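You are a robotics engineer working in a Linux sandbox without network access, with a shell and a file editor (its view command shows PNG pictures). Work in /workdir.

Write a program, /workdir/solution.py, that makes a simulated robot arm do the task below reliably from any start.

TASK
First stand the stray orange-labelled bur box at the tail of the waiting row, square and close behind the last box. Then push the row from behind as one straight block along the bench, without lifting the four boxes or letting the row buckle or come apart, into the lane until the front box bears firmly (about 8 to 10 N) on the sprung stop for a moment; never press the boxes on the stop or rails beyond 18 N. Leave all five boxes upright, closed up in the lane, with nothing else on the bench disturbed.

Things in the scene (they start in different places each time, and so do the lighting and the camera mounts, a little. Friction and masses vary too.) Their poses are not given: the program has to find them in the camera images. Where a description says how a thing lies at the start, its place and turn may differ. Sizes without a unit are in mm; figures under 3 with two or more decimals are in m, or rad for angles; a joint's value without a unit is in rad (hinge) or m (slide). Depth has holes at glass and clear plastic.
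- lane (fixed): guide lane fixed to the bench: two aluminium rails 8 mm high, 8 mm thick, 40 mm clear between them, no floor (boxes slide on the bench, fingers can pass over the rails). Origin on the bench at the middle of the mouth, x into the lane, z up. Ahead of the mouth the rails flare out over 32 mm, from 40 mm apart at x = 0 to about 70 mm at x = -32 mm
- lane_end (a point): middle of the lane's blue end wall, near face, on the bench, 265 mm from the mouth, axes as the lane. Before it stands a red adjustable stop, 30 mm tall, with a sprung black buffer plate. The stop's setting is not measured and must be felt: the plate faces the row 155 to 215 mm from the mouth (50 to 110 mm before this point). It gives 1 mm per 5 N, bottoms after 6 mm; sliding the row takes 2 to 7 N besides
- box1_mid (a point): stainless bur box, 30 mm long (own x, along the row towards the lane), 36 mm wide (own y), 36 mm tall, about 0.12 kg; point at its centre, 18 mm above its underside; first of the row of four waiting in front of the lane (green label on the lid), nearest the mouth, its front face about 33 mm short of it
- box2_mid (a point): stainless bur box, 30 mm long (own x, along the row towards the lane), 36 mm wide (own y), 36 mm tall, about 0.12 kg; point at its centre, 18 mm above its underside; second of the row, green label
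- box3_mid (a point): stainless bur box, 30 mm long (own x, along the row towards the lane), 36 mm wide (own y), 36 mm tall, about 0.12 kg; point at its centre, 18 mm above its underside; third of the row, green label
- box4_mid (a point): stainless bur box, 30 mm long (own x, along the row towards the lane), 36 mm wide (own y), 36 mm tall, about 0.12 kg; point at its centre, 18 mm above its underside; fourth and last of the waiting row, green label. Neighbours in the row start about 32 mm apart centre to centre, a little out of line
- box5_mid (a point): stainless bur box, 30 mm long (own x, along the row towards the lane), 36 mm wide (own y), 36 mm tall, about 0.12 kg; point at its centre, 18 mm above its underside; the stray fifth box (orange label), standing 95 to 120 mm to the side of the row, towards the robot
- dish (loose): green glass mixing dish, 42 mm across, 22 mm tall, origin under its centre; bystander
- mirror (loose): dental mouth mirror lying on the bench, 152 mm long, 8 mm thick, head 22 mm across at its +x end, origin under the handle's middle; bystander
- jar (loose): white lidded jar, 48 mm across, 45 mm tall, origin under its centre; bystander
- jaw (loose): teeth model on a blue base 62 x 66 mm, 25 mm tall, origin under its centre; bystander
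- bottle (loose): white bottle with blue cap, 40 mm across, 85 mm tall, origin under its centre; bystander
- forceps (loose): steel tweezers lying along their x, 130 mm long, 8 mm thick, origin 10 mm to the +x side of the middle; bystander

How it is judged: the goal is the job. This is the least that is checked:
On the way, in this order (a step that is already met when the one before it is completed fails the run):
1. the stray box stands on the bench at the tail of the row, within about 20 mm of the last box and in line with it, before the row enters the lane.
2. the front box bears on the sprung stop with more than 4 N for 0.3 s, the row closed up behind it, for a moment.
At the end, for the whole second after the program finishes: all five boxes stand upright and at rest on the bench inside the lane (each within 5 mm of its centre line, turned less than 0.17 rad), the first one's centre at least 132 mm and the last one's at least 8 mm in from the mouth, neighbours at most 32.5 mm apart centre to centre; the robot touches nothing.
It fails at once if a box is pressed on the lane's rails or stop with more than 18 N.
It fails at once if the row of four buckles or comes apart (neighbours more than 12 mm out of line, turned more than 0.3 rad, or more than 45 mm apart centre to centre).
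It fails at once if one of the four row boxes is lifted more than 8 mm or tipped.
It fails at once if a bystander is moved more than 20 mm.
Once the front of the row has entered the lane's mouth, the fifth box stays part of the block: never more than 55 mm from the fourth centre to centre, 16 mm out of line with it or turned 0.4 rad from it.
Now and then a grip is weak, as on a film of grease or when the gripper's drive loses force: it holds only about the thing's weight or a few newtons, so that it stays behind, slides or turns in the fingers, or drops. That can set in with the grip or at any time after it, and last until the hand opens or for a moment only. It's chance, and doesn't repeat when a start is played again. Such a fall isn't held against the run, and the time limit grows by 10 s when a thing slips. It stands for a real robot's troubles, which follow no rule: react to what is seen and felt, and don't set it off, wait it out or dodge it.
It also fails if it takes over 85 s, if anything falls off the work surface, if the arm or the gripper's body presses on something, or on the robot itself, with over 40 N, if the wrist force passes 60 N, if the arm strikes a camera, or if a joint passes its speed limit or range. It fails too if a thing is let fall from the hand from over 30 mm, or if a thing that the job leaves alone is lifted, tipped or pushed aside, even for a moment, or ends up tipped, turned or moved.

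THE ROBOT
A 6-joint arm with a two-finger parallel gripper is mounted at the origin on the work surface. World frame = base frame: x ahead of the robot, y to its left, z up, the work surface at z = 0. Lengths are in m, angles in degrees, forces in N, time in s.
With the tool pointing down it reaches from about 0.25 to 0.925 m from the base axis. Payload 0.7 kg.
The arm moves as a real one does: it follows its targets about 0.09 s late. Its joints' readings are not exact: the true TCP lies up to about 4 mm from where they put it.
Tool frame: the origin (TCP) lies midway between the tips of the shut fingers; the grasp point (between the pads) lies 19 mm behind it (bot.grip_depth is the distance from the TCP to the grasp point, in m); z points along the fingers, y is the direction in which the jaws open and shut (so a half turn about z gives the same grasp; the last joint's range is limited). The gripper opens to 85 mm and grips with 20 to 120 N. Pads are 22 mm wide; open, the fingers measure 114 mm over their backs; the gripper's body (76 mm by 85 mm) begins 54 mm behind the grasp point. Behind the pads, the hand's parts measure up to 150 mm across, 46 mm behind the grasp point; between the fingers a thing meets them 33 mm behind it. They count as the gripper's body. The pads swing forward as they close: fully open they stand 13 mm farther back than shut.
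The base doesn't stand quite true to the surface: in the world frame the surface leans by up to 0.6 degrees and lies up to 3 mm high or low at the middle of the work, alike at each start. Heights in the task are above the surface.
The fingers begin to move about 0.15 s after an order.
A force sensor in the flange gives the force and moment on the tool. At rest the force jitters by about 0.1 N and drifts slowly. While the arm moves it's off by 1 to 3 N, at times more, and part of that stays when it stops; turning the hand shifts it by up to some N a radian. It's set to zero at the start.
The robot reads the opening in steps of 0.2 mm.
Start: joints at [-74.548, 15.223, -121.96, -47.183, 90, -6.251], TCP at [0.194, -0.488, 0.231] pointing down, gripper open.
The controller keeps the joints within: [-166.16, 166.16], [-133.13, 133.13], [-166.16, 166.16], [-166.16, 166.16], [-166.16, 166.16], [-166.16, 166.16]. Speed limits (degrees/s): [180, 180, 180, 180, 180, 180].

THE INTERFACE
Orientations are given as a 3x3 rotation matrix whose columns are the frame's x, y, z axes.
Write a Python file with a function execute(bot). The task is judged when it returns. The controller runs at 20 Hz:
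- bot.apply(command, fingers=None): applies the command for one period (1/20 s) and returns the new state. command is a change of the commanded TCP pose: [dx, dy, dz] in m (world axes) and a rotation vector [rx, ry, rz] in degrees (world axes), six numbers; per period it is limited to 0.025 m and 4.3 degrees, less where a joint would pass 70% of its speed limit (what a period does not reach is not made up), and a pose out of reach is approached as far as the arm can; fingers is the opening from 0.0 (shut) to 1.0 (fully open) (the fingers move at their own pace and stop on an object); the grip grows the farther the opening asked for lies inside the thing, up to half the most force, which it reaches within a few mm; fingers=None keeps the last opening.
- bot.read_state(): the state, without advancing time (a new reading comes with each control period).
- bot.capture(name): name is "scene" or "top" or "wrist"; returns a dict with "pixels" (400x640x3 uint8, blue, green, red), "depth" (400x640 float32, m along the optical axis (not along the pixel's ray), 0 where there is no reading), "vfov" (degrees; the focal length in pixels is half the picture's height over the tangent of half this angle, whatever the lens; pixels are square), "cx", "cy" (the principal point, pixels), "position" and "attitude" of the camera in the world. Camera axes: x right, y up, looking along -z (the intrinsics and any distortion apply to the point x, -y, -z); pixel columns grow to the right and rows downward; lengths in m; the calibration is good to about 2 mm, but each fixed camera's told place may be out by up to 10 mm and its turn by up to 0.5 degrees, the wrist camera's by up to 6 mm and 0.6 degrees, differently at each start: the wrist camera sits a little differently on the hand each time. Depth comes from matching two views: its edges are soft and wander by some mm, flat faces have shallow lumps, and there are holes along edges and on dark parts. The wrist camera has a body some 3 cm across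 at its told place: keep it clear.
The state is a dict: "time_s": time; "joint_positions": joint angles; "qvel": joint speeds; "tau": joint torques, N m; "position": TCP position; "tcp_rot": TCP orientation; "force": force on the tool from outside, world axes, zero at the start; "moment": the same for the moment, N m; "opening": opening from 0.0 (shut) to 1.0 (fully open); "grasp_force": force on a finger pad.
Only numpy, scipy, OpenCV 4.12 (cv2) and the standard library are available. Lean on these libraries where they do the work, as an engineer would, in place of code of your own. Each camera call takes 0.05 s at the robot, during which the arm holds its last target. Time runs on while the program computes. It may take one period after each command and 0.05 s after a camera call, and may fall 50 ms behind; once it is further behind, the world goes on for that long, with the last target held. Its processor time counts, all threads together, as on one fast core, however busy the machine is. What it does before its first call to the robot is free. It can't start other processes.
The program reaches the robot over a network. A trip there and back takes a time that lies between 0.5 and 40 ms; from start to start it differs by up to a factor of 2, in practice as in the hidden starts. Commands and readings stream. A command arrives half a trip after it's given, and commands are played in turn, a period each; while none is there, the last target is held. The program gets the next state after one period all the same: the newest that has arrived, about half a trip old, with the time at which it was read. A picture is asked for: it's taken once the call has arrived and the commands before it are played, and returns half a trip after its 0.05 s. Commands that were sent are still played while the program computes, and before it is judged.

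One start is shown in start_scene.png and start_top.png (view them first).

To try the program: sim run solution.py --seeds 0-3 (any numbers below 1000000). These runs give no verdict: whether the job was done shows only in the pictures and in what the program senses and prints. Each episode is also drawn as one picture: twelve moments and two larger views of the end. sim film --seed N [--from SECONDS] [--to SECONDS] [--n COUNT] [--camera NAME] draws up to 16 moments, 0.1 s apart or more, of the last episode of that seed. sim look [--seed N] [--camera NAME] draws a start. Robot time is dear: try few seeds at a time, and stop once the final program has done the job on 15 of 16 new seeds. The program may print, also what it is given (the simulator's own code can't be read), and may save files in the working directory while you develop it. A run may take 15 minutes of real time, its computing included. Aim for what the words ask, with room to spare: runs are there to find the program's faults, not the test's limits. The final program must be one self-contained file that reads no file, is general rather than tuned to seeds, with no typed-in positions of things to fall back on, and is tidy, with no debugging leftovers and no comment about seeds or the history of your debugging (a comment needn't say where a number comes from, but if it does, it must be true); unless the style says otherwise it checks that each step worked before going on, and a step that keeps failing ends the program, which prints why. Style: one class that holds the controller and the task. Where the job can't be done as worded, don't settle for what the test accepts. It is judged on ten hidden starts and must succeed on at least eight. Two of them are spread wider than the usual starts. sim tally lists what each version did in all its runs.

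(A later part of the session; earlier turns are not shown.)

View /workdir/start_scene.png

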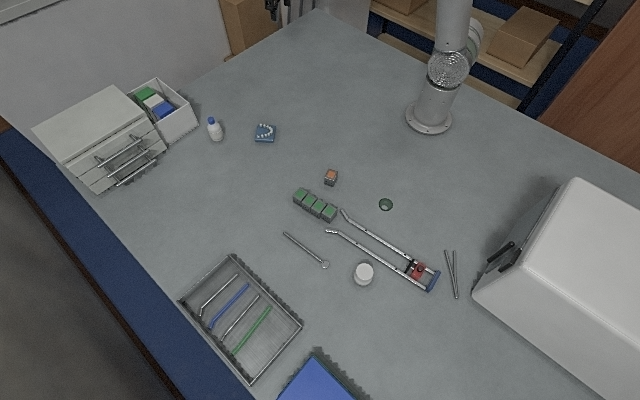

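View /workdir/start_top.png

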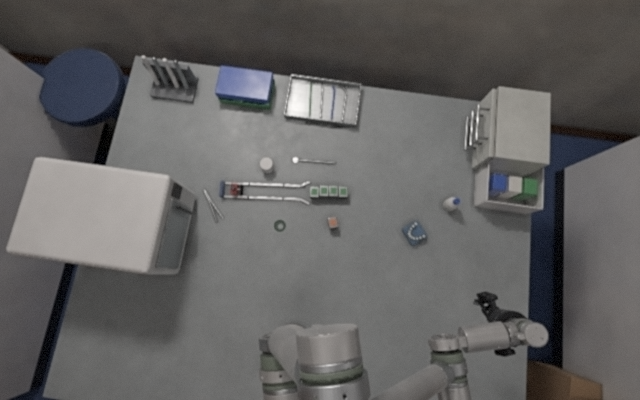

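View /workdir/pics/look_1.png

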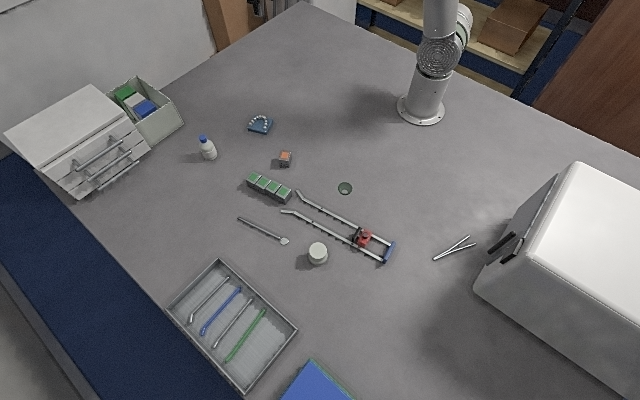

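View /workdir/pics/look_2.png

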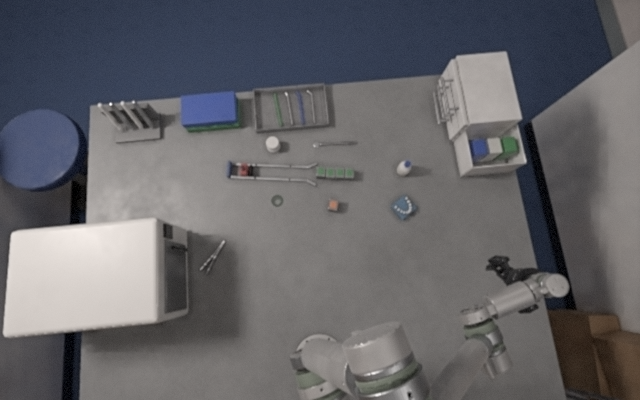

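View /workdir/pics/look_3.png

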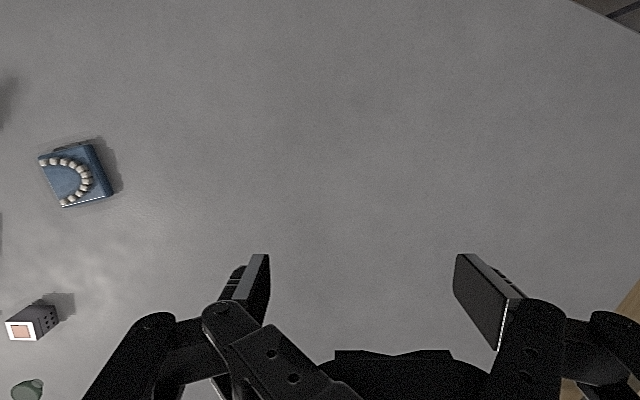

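```bash
cd /workdir; cat > u.py <<'E'
import numpy as np, cv2, pickle
def cloud(c):
    d=c['depth'];h,w=d.shape;f=h/2/np.tan(np.radians(c['vfov'])/2)
    u,v=np.meshgrid(np.arange(w),np.arange(h))
    r=np.stack([(u-c['cx'])/f,-(v-c['cy'])/f,-np.ones((h,w))],-1)@c['attitude'].T
    return c['position']+r*d[...,None]
def hv(c,lo=-.01,hi=.05):
    P=cloud(c);im=cv2.applyColorMap(np.clip((P[...,2]-lo)/(hi-lo)*255,0,255).astype(np.uint8),cv2.COLORMAP_TURBO);im[c['depth']==0]=0;return im
E
python3 -c "
from u import *
o=pickle.load(open('d/p0.pkl','rb'))
r=[]
for n,(x,y) in (('scene',(250,150)),('top',(180,120))):
    c=o[n];r.append(np.hstack([cv2.resize(a[y:y+150,x:x+210],None,fx=4,fy=4,interpolation=0) for a in (c['pixels'],hv(c))]))
cv2.imwrite('d/a.png',np.vstack(r))
P=cloud(o['top']);print(P[222,333],P[190,343],P[190,314],P[189,223])
P=cloud(o['scene']);print(P[174,331],P[193,301],P[210,329],P[280,434])
"
```

View /workdir/d/a.png

```text
[ 0.44178776 -0.09488436  0.0098675 ] [ 0.55046968 -0.132812    0.00865493] [ 0.55419596 -0.0344807   0.00403208] [0.5665597  0.27565245 0.00162054]
[ 0.39740719 -0.07543216  0.00877194] [ 0.50703965 -0.09524     0.00626467] [0.49276145 0.00281302 0.0061331 ] [0.460423   0.33232604 0.00682182]
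```

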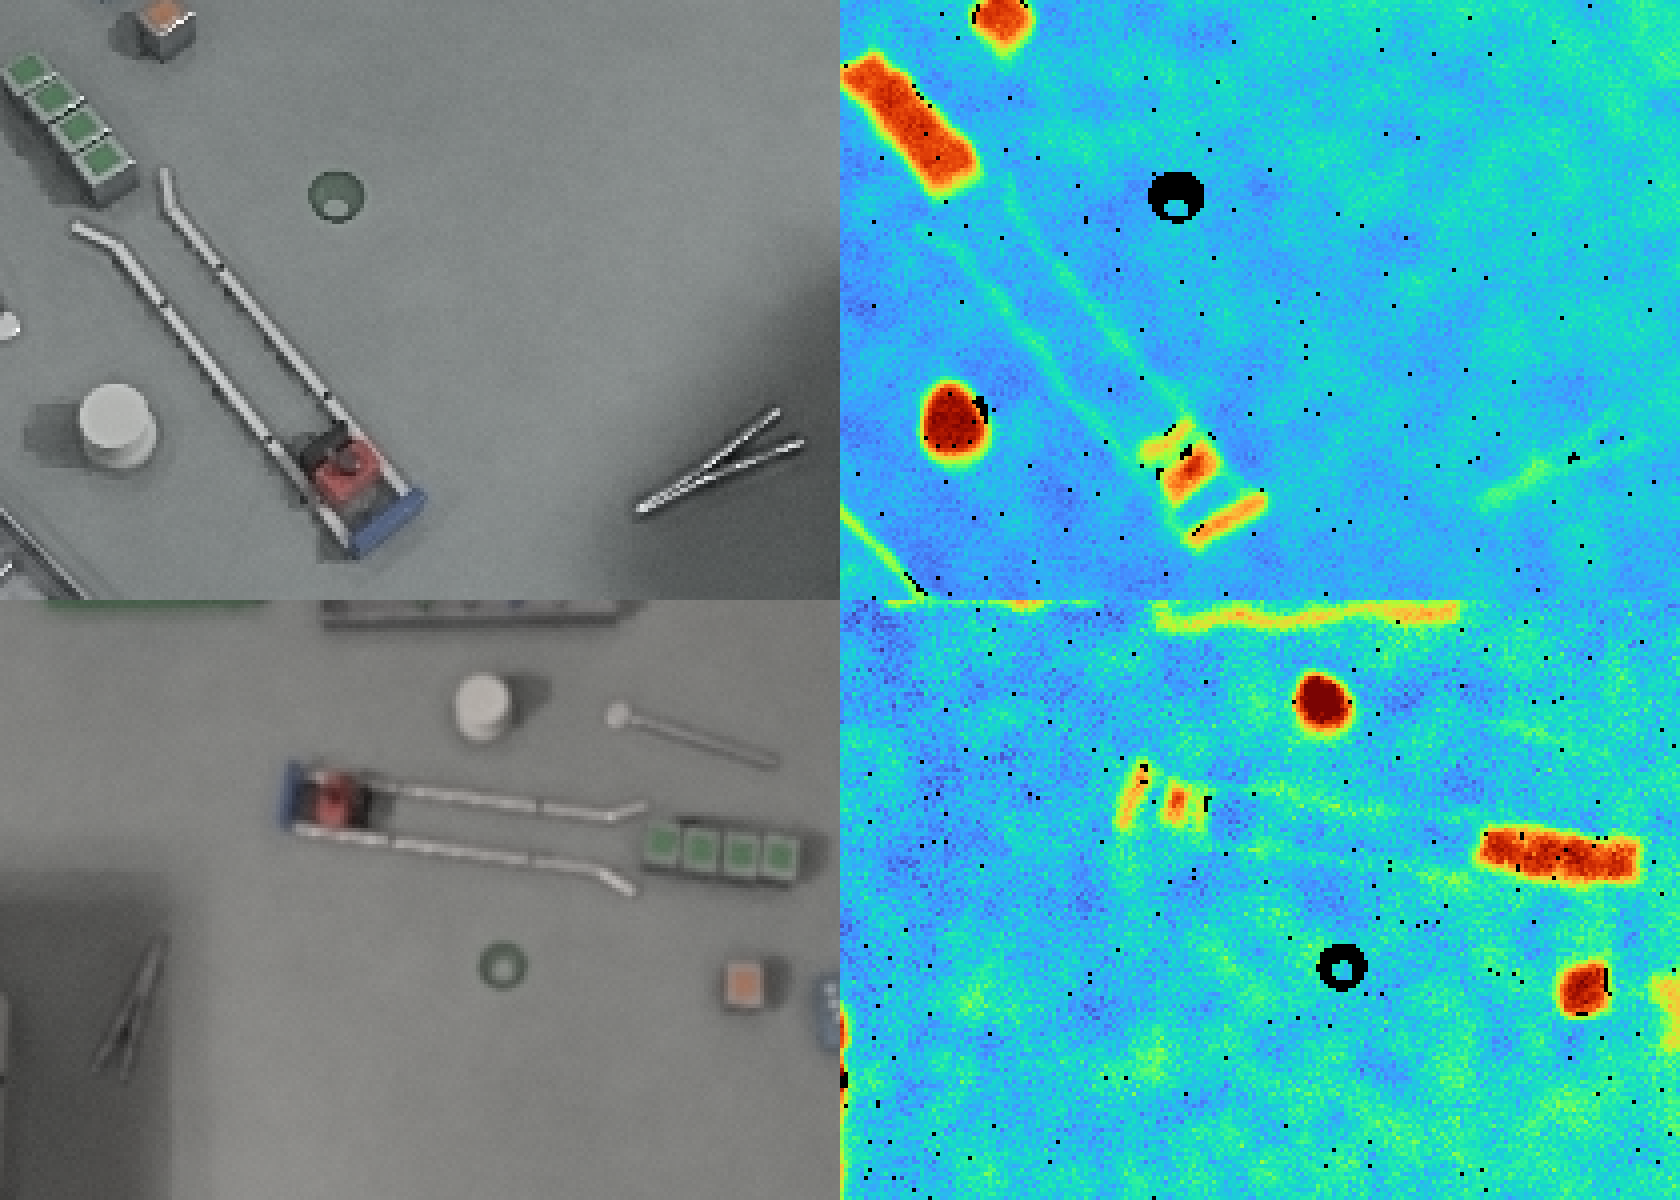

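```bash
cd /workdir; cat > p1.py <<'E'
import numpy as np, pickle, cv2, time
from scipy.spatial.transform import Rotation as Rot
def cloud(c):
    d=c['depth'];h,w=d.shape;f=h/2/np.tan(np.radians(c['vfov'])/2)
    u,v=np.meshgrid(np.arange(w),np.arange(h))
    r=np.stack([(u-c['cx'])/f,-(v-c['cy'])/f,-np.ones((h,w))],-1)@c['attitude'].T
    return c['position']+r*d[...,None]
def down(a):
    c,s=np.cos(a),np.sin(a);return np.array([[c,s,0],[s,-c,0],[0,0,-1.]])
def execute(bot):
    s=bot.read_state(); o=[]
    st={'p':s['position'].copy(),'R':s['tcp_rot'].copy()}
    def cap(n):
        c=bot.capture(n);c['s']=bot.read_state();c['n']=n;o.append(c);return c
    def mv(p,a,T,f=None):
        R=down(a);rv=Rot.from_matrix(R@st['R'].T).as_rotvec(degrees=True);dp=np.array(p)-st['p'];n=int(T*20)
        t=np.linspace(0,1,n+1);w=np.diff(t*t*(3-2*t))
        for k in w: s=bot.apply(np.r_[dp*k,rv*k],f)
        for k in range(7): s=bot.apply(np.zeros(6))
        st['p']=np.array(p);st['R']=R
        print(np.round(s['time_s'],2),np.round((s['position']-p)*1e3,2),np.round(Rot.from_matrix(s['tcp_rot']@R.T).as_rotvec(degrees=True),2),s['force'].round(2),s['joint_positions'].round(0))
    cap('scene');c=cap('top');P=cloud(c);px=c['pixels'].astype(int)
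    m=((P[...,2]>.026)&(P[...,2]<.06)&(c['depth']>0)).astype(np.uint8)
    n,L=cv2.connectedComponents(m)
    for i in range(1,n):
        q=P[L==i][:,:2].astype(np.float32);ce,sz,a=cv2.minAreaRect(q);col=px[L==i].mean(0)
        if .11<max(sz)<.15 and .025<min(sz)<.055 and col[1]>col[2]+3: row=np.array(ce)
    x,y=row;h=np.pi/2
    mv([x-.05,y-.03,.17],-h,2);cap('wrist')
    mv([x-.05,y,.17],0,1.7);cap('wrist')
    mv([x-.05,y+.03,.17],h,1.7);cap('wrist')
    mv([x,y+.17,.17],h,1);cap('wrist')
    mv([x,y+.08,.10],h,1,.42);cap('wrist')
    mv([x,y-.05,.07],h,1,.15);cap('wrist')
    pickle.dump(o,open('/workdir/d/p1_%d.pkl'%time.time_ns(),'wb'))
E
sim run p1.py --seeds 1-3
python3 -c "
from u import *
import glob
for k,f in enumerate(sorted(glob.glob('d/p1_*'))):
    o=pickle.load(open(f,'rb'))[2:]
    ims=[c['pixels'] for c in o];hs=[hv(c) for c in o]
    cv2.imwrite('d/a%d.png'%k,np.vstack([np.hstack(ims[:3]),np.hstack(hs[:3]),np.hstack(ims[3:]),np.hstack(hs[3:])]))
"
```

View /workdir/d/a0.png

View /workdir/d/a2.png

```text
seed 1: ran (12.37 s, 0.1 s of it while the program computed)
  peaks (forces smoothed over 0.04 s; joint_speed as a share of its limit): {'wrist_N': 0.85, 'joint_speed': 0.41}
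  printed:
    2.57 [-0.18 -0.35  0.78] [-0.08 -0.02 -0.02] [-2.31  0.07 -0.5 ] [ -26.   22. -126.  -59.   90.   64.]
    4.68 [ 0.54 -0.71  0.2 ] [-0.03 -0.04 -0.03] [ 1.86  4.86 -0.28] [ -23.   22. -128.  -60.   90.  -23.]
    6.78 [ 0.11 -0.3   0.51] [ 0.07 -0.01  0.01] [-3.25  8.66 -0.03] [ -19.   21. -129.  -60.   90. -109.]
    8.19 [-0.11  0.25  0.7 ] [ 0.08 -0.03  0.06] [-3.9   8.94  0.61] [  -3.   24. -123.  -57.   90.  -93.]
    9.6 [ 0.06 -0.56  0.14] [ 0.08  0.02 -0.02] [-3.95  9.49  0.34] [ -13.   34. -125.  -69.   90. -103.]
    11.01 [ 0.08 -0.75  0.49] [ 0.06 -0.06 -0.04] [-3.66  9.19  0.03] [ -25.   40. -121.  -70.   90. -115.]
seed 2: ran (12.38 s, 0.12 s of it while the program computed)
  peaks (forces smoothed over 0.04 s; joint_speed as a share of its limit): {'wrist_N': 0.93, 'joint_speed': 0.42}
  printed:
    2.58 [-0.14 -0.48  0.9 ] [-0.08 -0.04 -0.03] [-0.79 -1.02 -0.22] [ -19.   27. -118.  -55.   90.   71.]
    4.69 [ 0.42 -0.62  0.03] [-0.02 -0.01 -0.03] [0.3  1.13 0.68] [ -17.   26. -119.  -55.   90.  -17.]
    6.8 [ 0.09 -0.29  0.51] [ 0.07 -0.    0.01] [-2.81  1.12 -0.39] [ -14.   26. -120.  -55.   90. -104.]
    8.21 [-0.07  0.26  0.68] [ 0.08 -0.02  0.05] [-2.79  1.28  0.21] [   1.   30. -112.  -51.   90.  -90.]
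    9.62 [ 0.01 -0.62  0.11] [ 0.08  0.02 -0.03] [-3.01  2.08  0.5 ] [  -8.   38. -115.  -62.   90.  -98.]
    11.02 [-0.17 -0.68  0.21] [ 0.09  0.02 -0.03] [-2.64  1.5   0.12] [ -20.   42. -112.  -64.   90. -110.]
seed 3: ran (12.41 s, 0.12 s of it while the program computed)
  peaks (forces smoothed over 0.04 s; joint_speed as a share of its limit): {'wrist_N': 0.87, 'joint_speed': 0.42}
  printed:
    2.58 [-0.11 -0.45  0.86] [-0.09 -0.03 -0.02] [-0.29 -1.39 -1.17] [ -28.   29. -114.  -53.   90.   62.]
    4.7 [ 0.36 -0.66  0.01] [-0.01 -0.01 -0.03] [-1.97  0.21 -0.37] [ -26.   28. -116.  -53.   90.  -25.]
    6.81 [ 0.1  -0.29  0.51] [ 0.07 -0.    0.01] [-2.43 -1.55  0.26] [ -23.   27. -117.  -54.   90. -113.]
    8.22 [-0.01  0.33  0.66] [ 0.08 -0.03  0.06] [-2.81 -2.48 -0.86] [  -8.   29. -113.  -52.   90.  -98.]
    9.62 [-1.15 -0.26 -0.66] [ 0.13  0.14 -0.03] [-2.54 -1.6  -0.68] [ -17.   38. -114.  -62.   90. -107.]
    11.04 [-0.06 -0.69  0.26] [ 0.09 -0.01 -0.03] [-2.5  -1.64 -0.25] [ -28.   44. -107.  -61.   90. -118.]
seed 1 drawn, picture: /workdir/pics/film_4_1.png
seed 2 drawn, picture: /workdir/pics/film_4_2.png
seed 3 drawn, picture: /workdir/pics/film_4_3.png
3 run
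```

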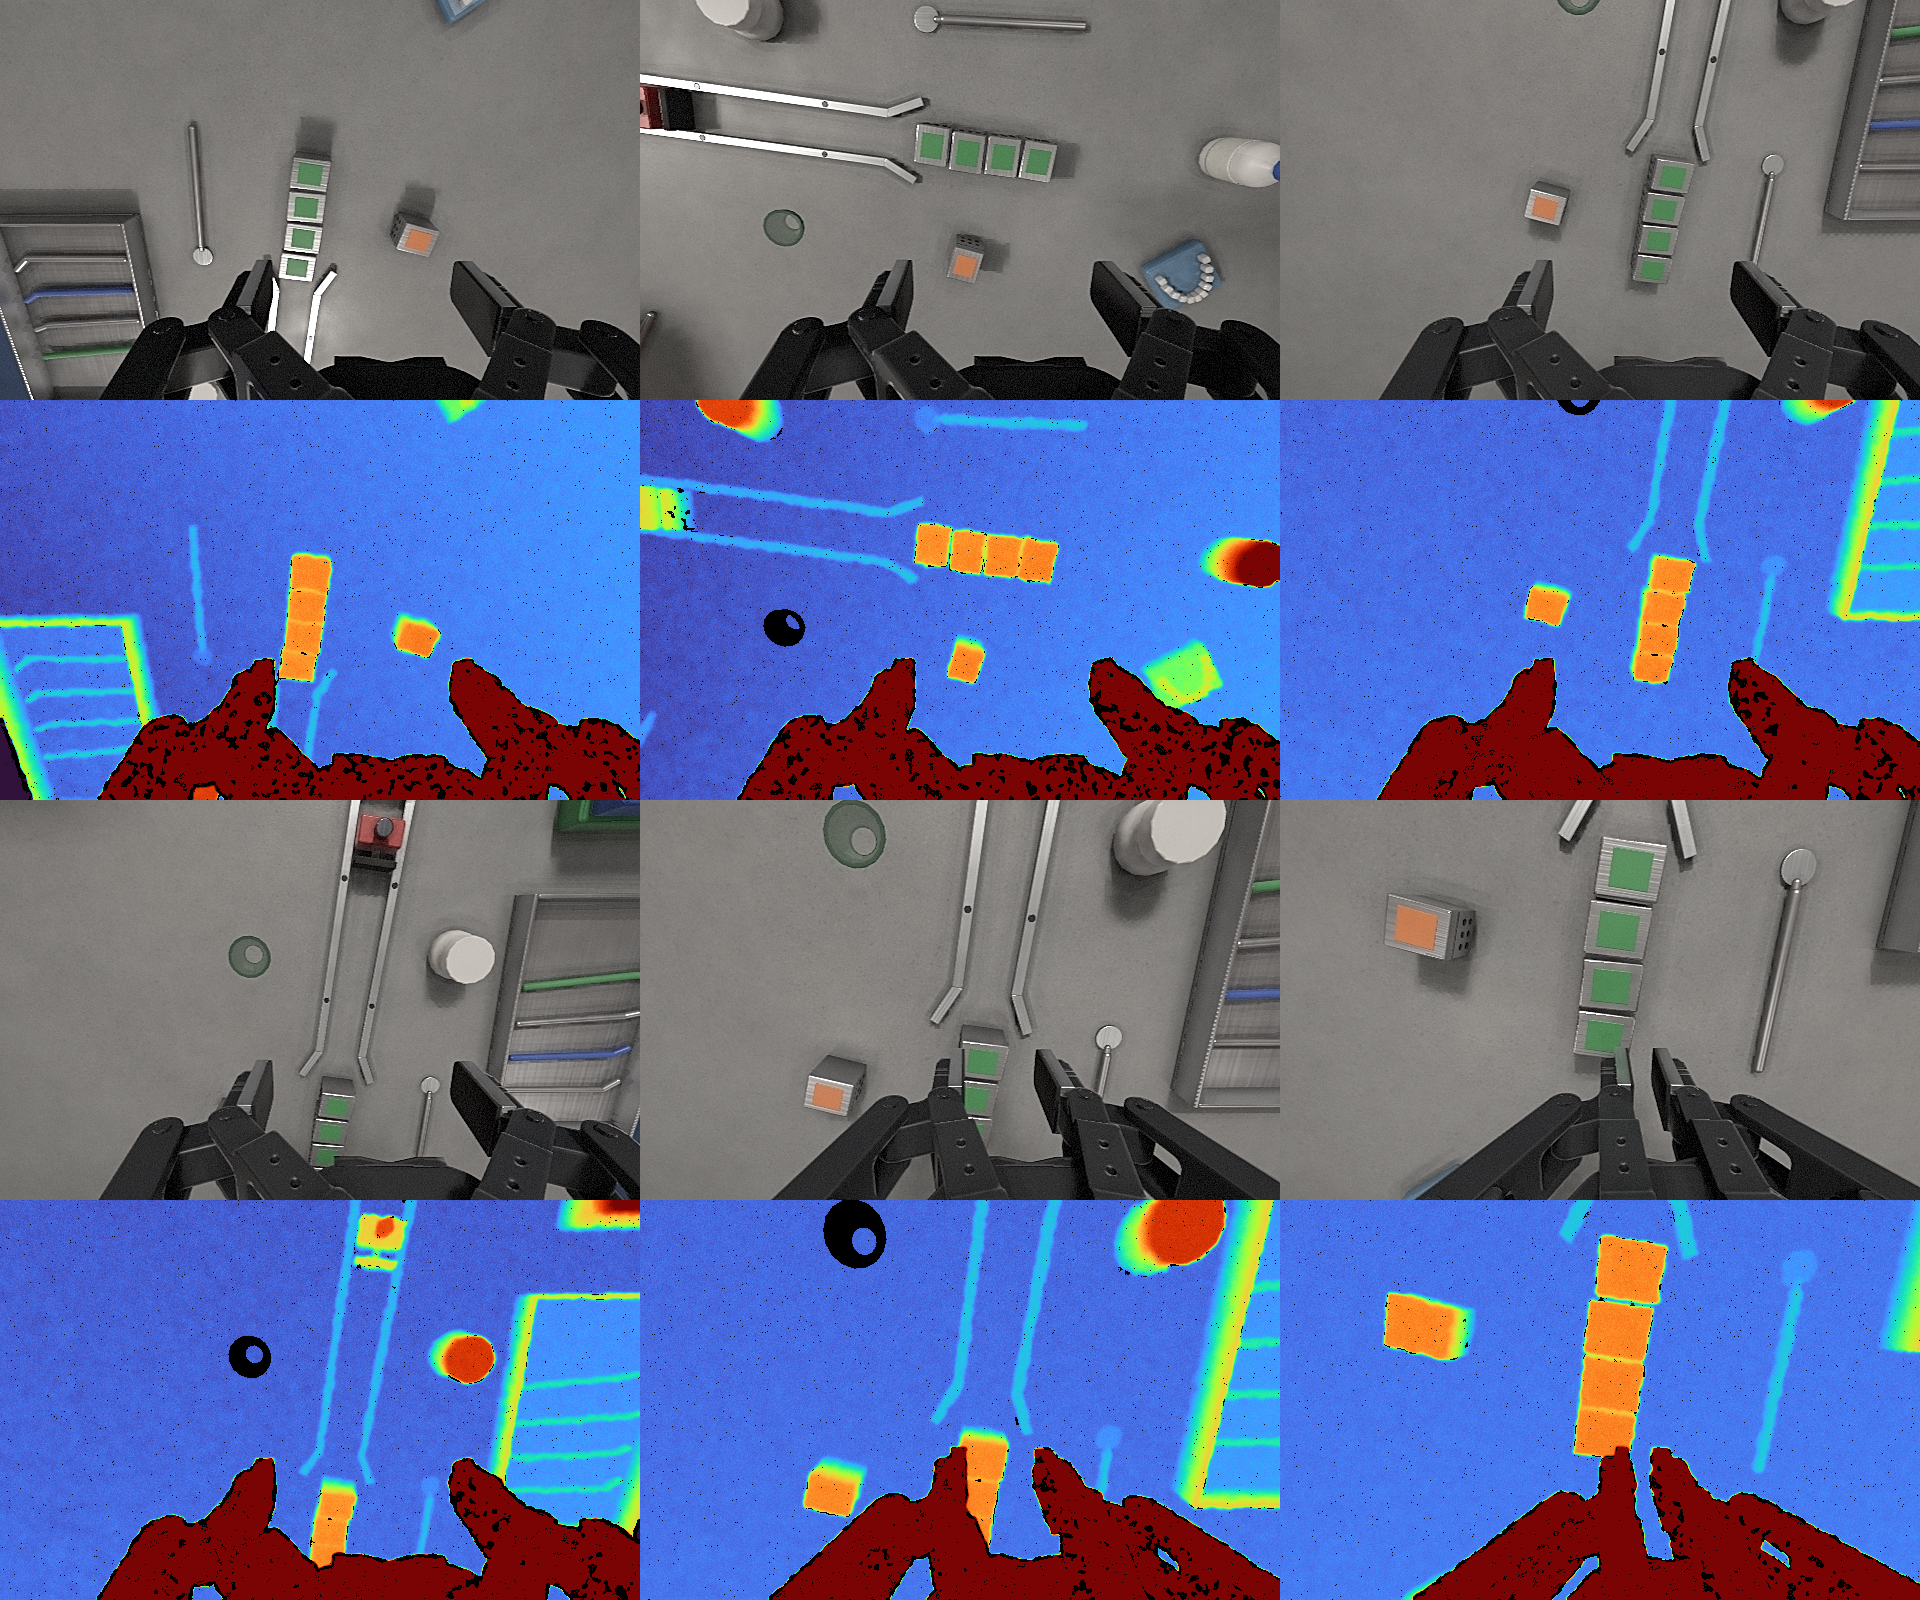

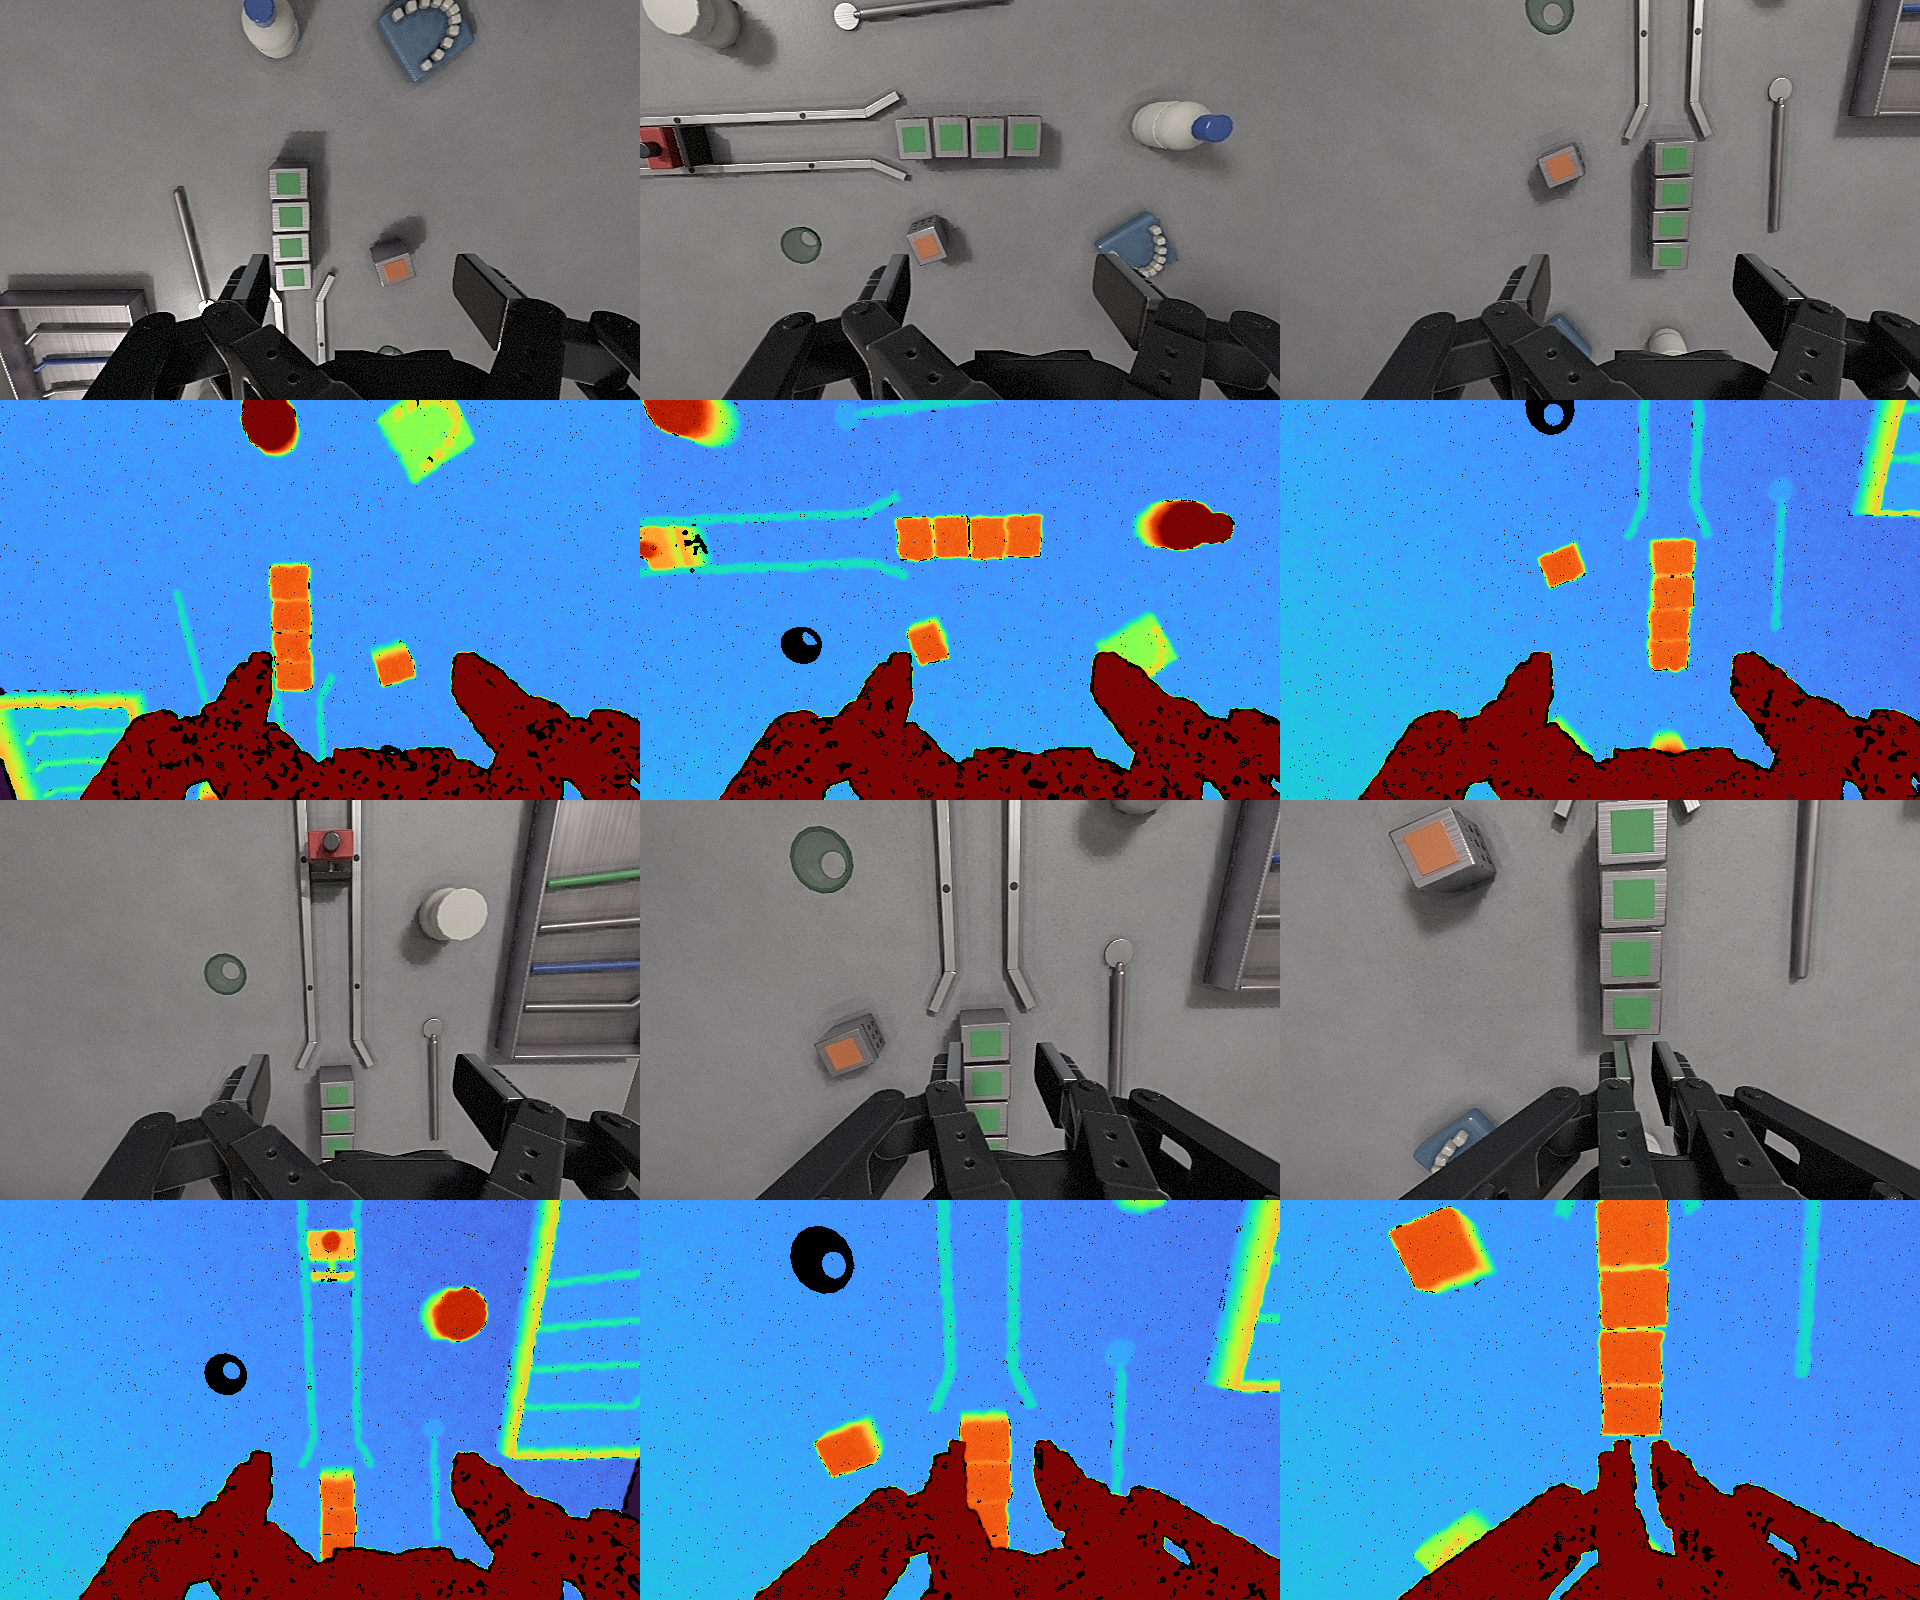

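```bash
cd /workdir; cat > an.py <<'E'
from u import *
import glob
from scipy.optimize import least_squares
from scipy.spatial.transform import Rotation as Rot
np.set_printoptions(precision=2,suppress=True,linewidth=150)
ims=[]
for f in sorted(glob.glob('d/p1_*')):
    o=pickle.load(open(f,'rb'))[2:];obs=[];ref=None
    for k,c in enumerate(o):
        P=cloud(c);px=cv2.GaussianBlur(c['pixels'],(3,3),0).astype(float);b,g,r=px.transpose(2,0,1)
        m=(((g-r)/(g+r+1)>.12)|((r-b)/(r+b+1)>.17))&(P[...,2]>.03)&(P[...,2]<.05)
        m=cv2.morphologyEx(m.astype(np.uint8),cv2.MORPH_CLOSE,np.ones((3,3)))
        n,L,st,ce=cv2.connectedComponentsWithStats(m);cur=[]
        for i in range(1,n):
            q=P[(L==i)&(c['depth']>0)]
            if len(q)<100: continue
            _,sz,a=cv2.minAreaRect(q[:,:2].astype(np.float32))
            if min(sz)>.017 and max(sz)<.026: cur.append((k,ce[i],c['depth'][(L==i)&(c['depth']>0)].mean(),q.mean(0)))
            if k==5: print(np.array(sz)*1e3,a)
        if ref is None: ref=np.array([x[3] for x in cur])
        obs+=[x+(np.argmin(np.linalg.norm(ref-x[3],axis=1)),) for x in cur]
    def res(p,mode):
        W=[]
        for k,uv,d,_,j in obs:
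            c=o[k];f=200/np.tan(np.radians(c['vfov'])/2)*(1+p[8]*mode);x=(uv-[c['cx'],c['cy']])/f;x=x*(1+p[6]*mode*(x@x))
            q=np.array([x[0],-x[1],-1])*d*(1+p[7]*mode)
            W.append(c['position']+c['s']['tcp_rot']@p[:3]+c['attitude']@Rot.from_rotvec(p[3:6]).apply(q))
        W=np.array(W);J=np.array([x[4] for x in obs])
        for j in set(J): W[J==j]-=W[J==j].mean(0)
        return np.r_[W.ravel()*1e3,p[:3]*30,p[3:]*1]
    for mode in (0,1):
        r=least_squares(res,np.zeros(9),args=(mode,));print('rms',res(np.zeros(9),0).std().round(2),r.fun.std().round(2),r.x[:3]*1e3,np.degrees(r.x[3:6]),r.x[6:]*100)
    c=o[5];s=c['s'];print('cam',(c['position']-s['position'])@s['tcp_rot']*1e3,c['vfov'])
    T=(cloud(c)-s['position'])@s['tcp_rot']
    im=np.full((500,1000,3),255,np.uint8);q=T[(c['depth']>0)&(T[...,2]<.01)&(T[...,2]>-.04)&(abs(T[...,1])<.025)]
    for x,y,z in q: cv2.circle(im,(int(250+y*1e4),int(400+z*1e4)),1,(0,0,0));cv2.circle(im,(int(750+x*1e4),int(400+z*1e4)),1,(255*int(y>0),0,255*int(y<0)))
    cv2.line(im,(0,400),(1000,400),(0,200,0));[cv2.line(im,(a,0),(a,500),(0,200,0)) for a in (250,750,860)]
    ims.append(np.hstack([im,cv2.resize(c['pixels'][225:325,305:425],None,fx=5,fy=5)]));print(s['opening']*85)
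cv2.imwrite('d/a.png',np.vstack(ims))
E
python3 an.py
for s in $(seq 10 29); do sim look --seed $s --camera top; done | awk '{print $2}' > d/l.txt
python3 -c "
import cv2,numpy as np
I=[cv2.imread(l.strip()) for l in open('d/l.txt')];print(I[0].shape)
I=[cv2.resize(i[90:290,170:500],None,fx=1.5,fy=1.5) for i in I]
cv2.imwrite('d/b.png',np.vstack([np.hstack(I[k:k+4]) for k in range(0,20,4)]))"
```

View /workdir/d/a.png

View /workdir/d/b.png

```text
[19.35 21.34] 81.64552307128906
[21.11 23.5 ] 73.77291870117188
[19.79 21.98] 82.15423583984375
[19.99 21.95] 83.92257690429688
[20.04 21.73] 81.10039520263672
rms 5.84 5.66 [ 1.87 -2.03 -1.88] [ 0.14 -0.08 -0.1 ] [0. 0. 0.]
rms 5.84 5.6 [ 3.03 -3.2  -2.7 ] [-0.21 -0.25  0.06] [-12.73  -0.27  -0.68]
cam [  73.23  -18.44 -141.28] 66.37884755291073
12.684309133489462
[21.16 19.14] 9.590672492980957
[21.34 19.56] 9.391395568847656
[21.39 20.29] 7.692656993865967
[23.89 20.72] 30.487895965576172
[21.69 15.85] 7.812656402587891
rms 2.5 0.26 [2.34 4.43 1.06] [ 0.12  0.01 -0.37] [0. 0. 0.]
rms 2.5 0.11 [ 1.61  4.34 -0.59] [ 0.13 -0.01 -0.4 ] [ 0.17 -0.73 -0.21]
cam [  73.24  -18.44 -141.27] 66.37884755291073
12.684309133489462
[20.89 19.57] 2.5130975246429443
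[23.41 21.26] 20.77421760559082
[21.47 19.78] 1.636431336402893
[21.42 20.26] 1.2560336589813232
[21.53 20.26] 0.562837541103363
rms 6.03 5.98 [-2.12 -1.22 -6.34] [ 0.12 -0.39 -0.5 ] [0. 0. 0.]
rms 6.03 5.84 [  3.    -4.49 -14.67] [-0.96 -1.02 -0.43] [-12.58   0.79   3.63]
cam [  73.23  -18.41 -141.29] 66.37884755291073
12.684309133489462
(400, 640, 3)
```

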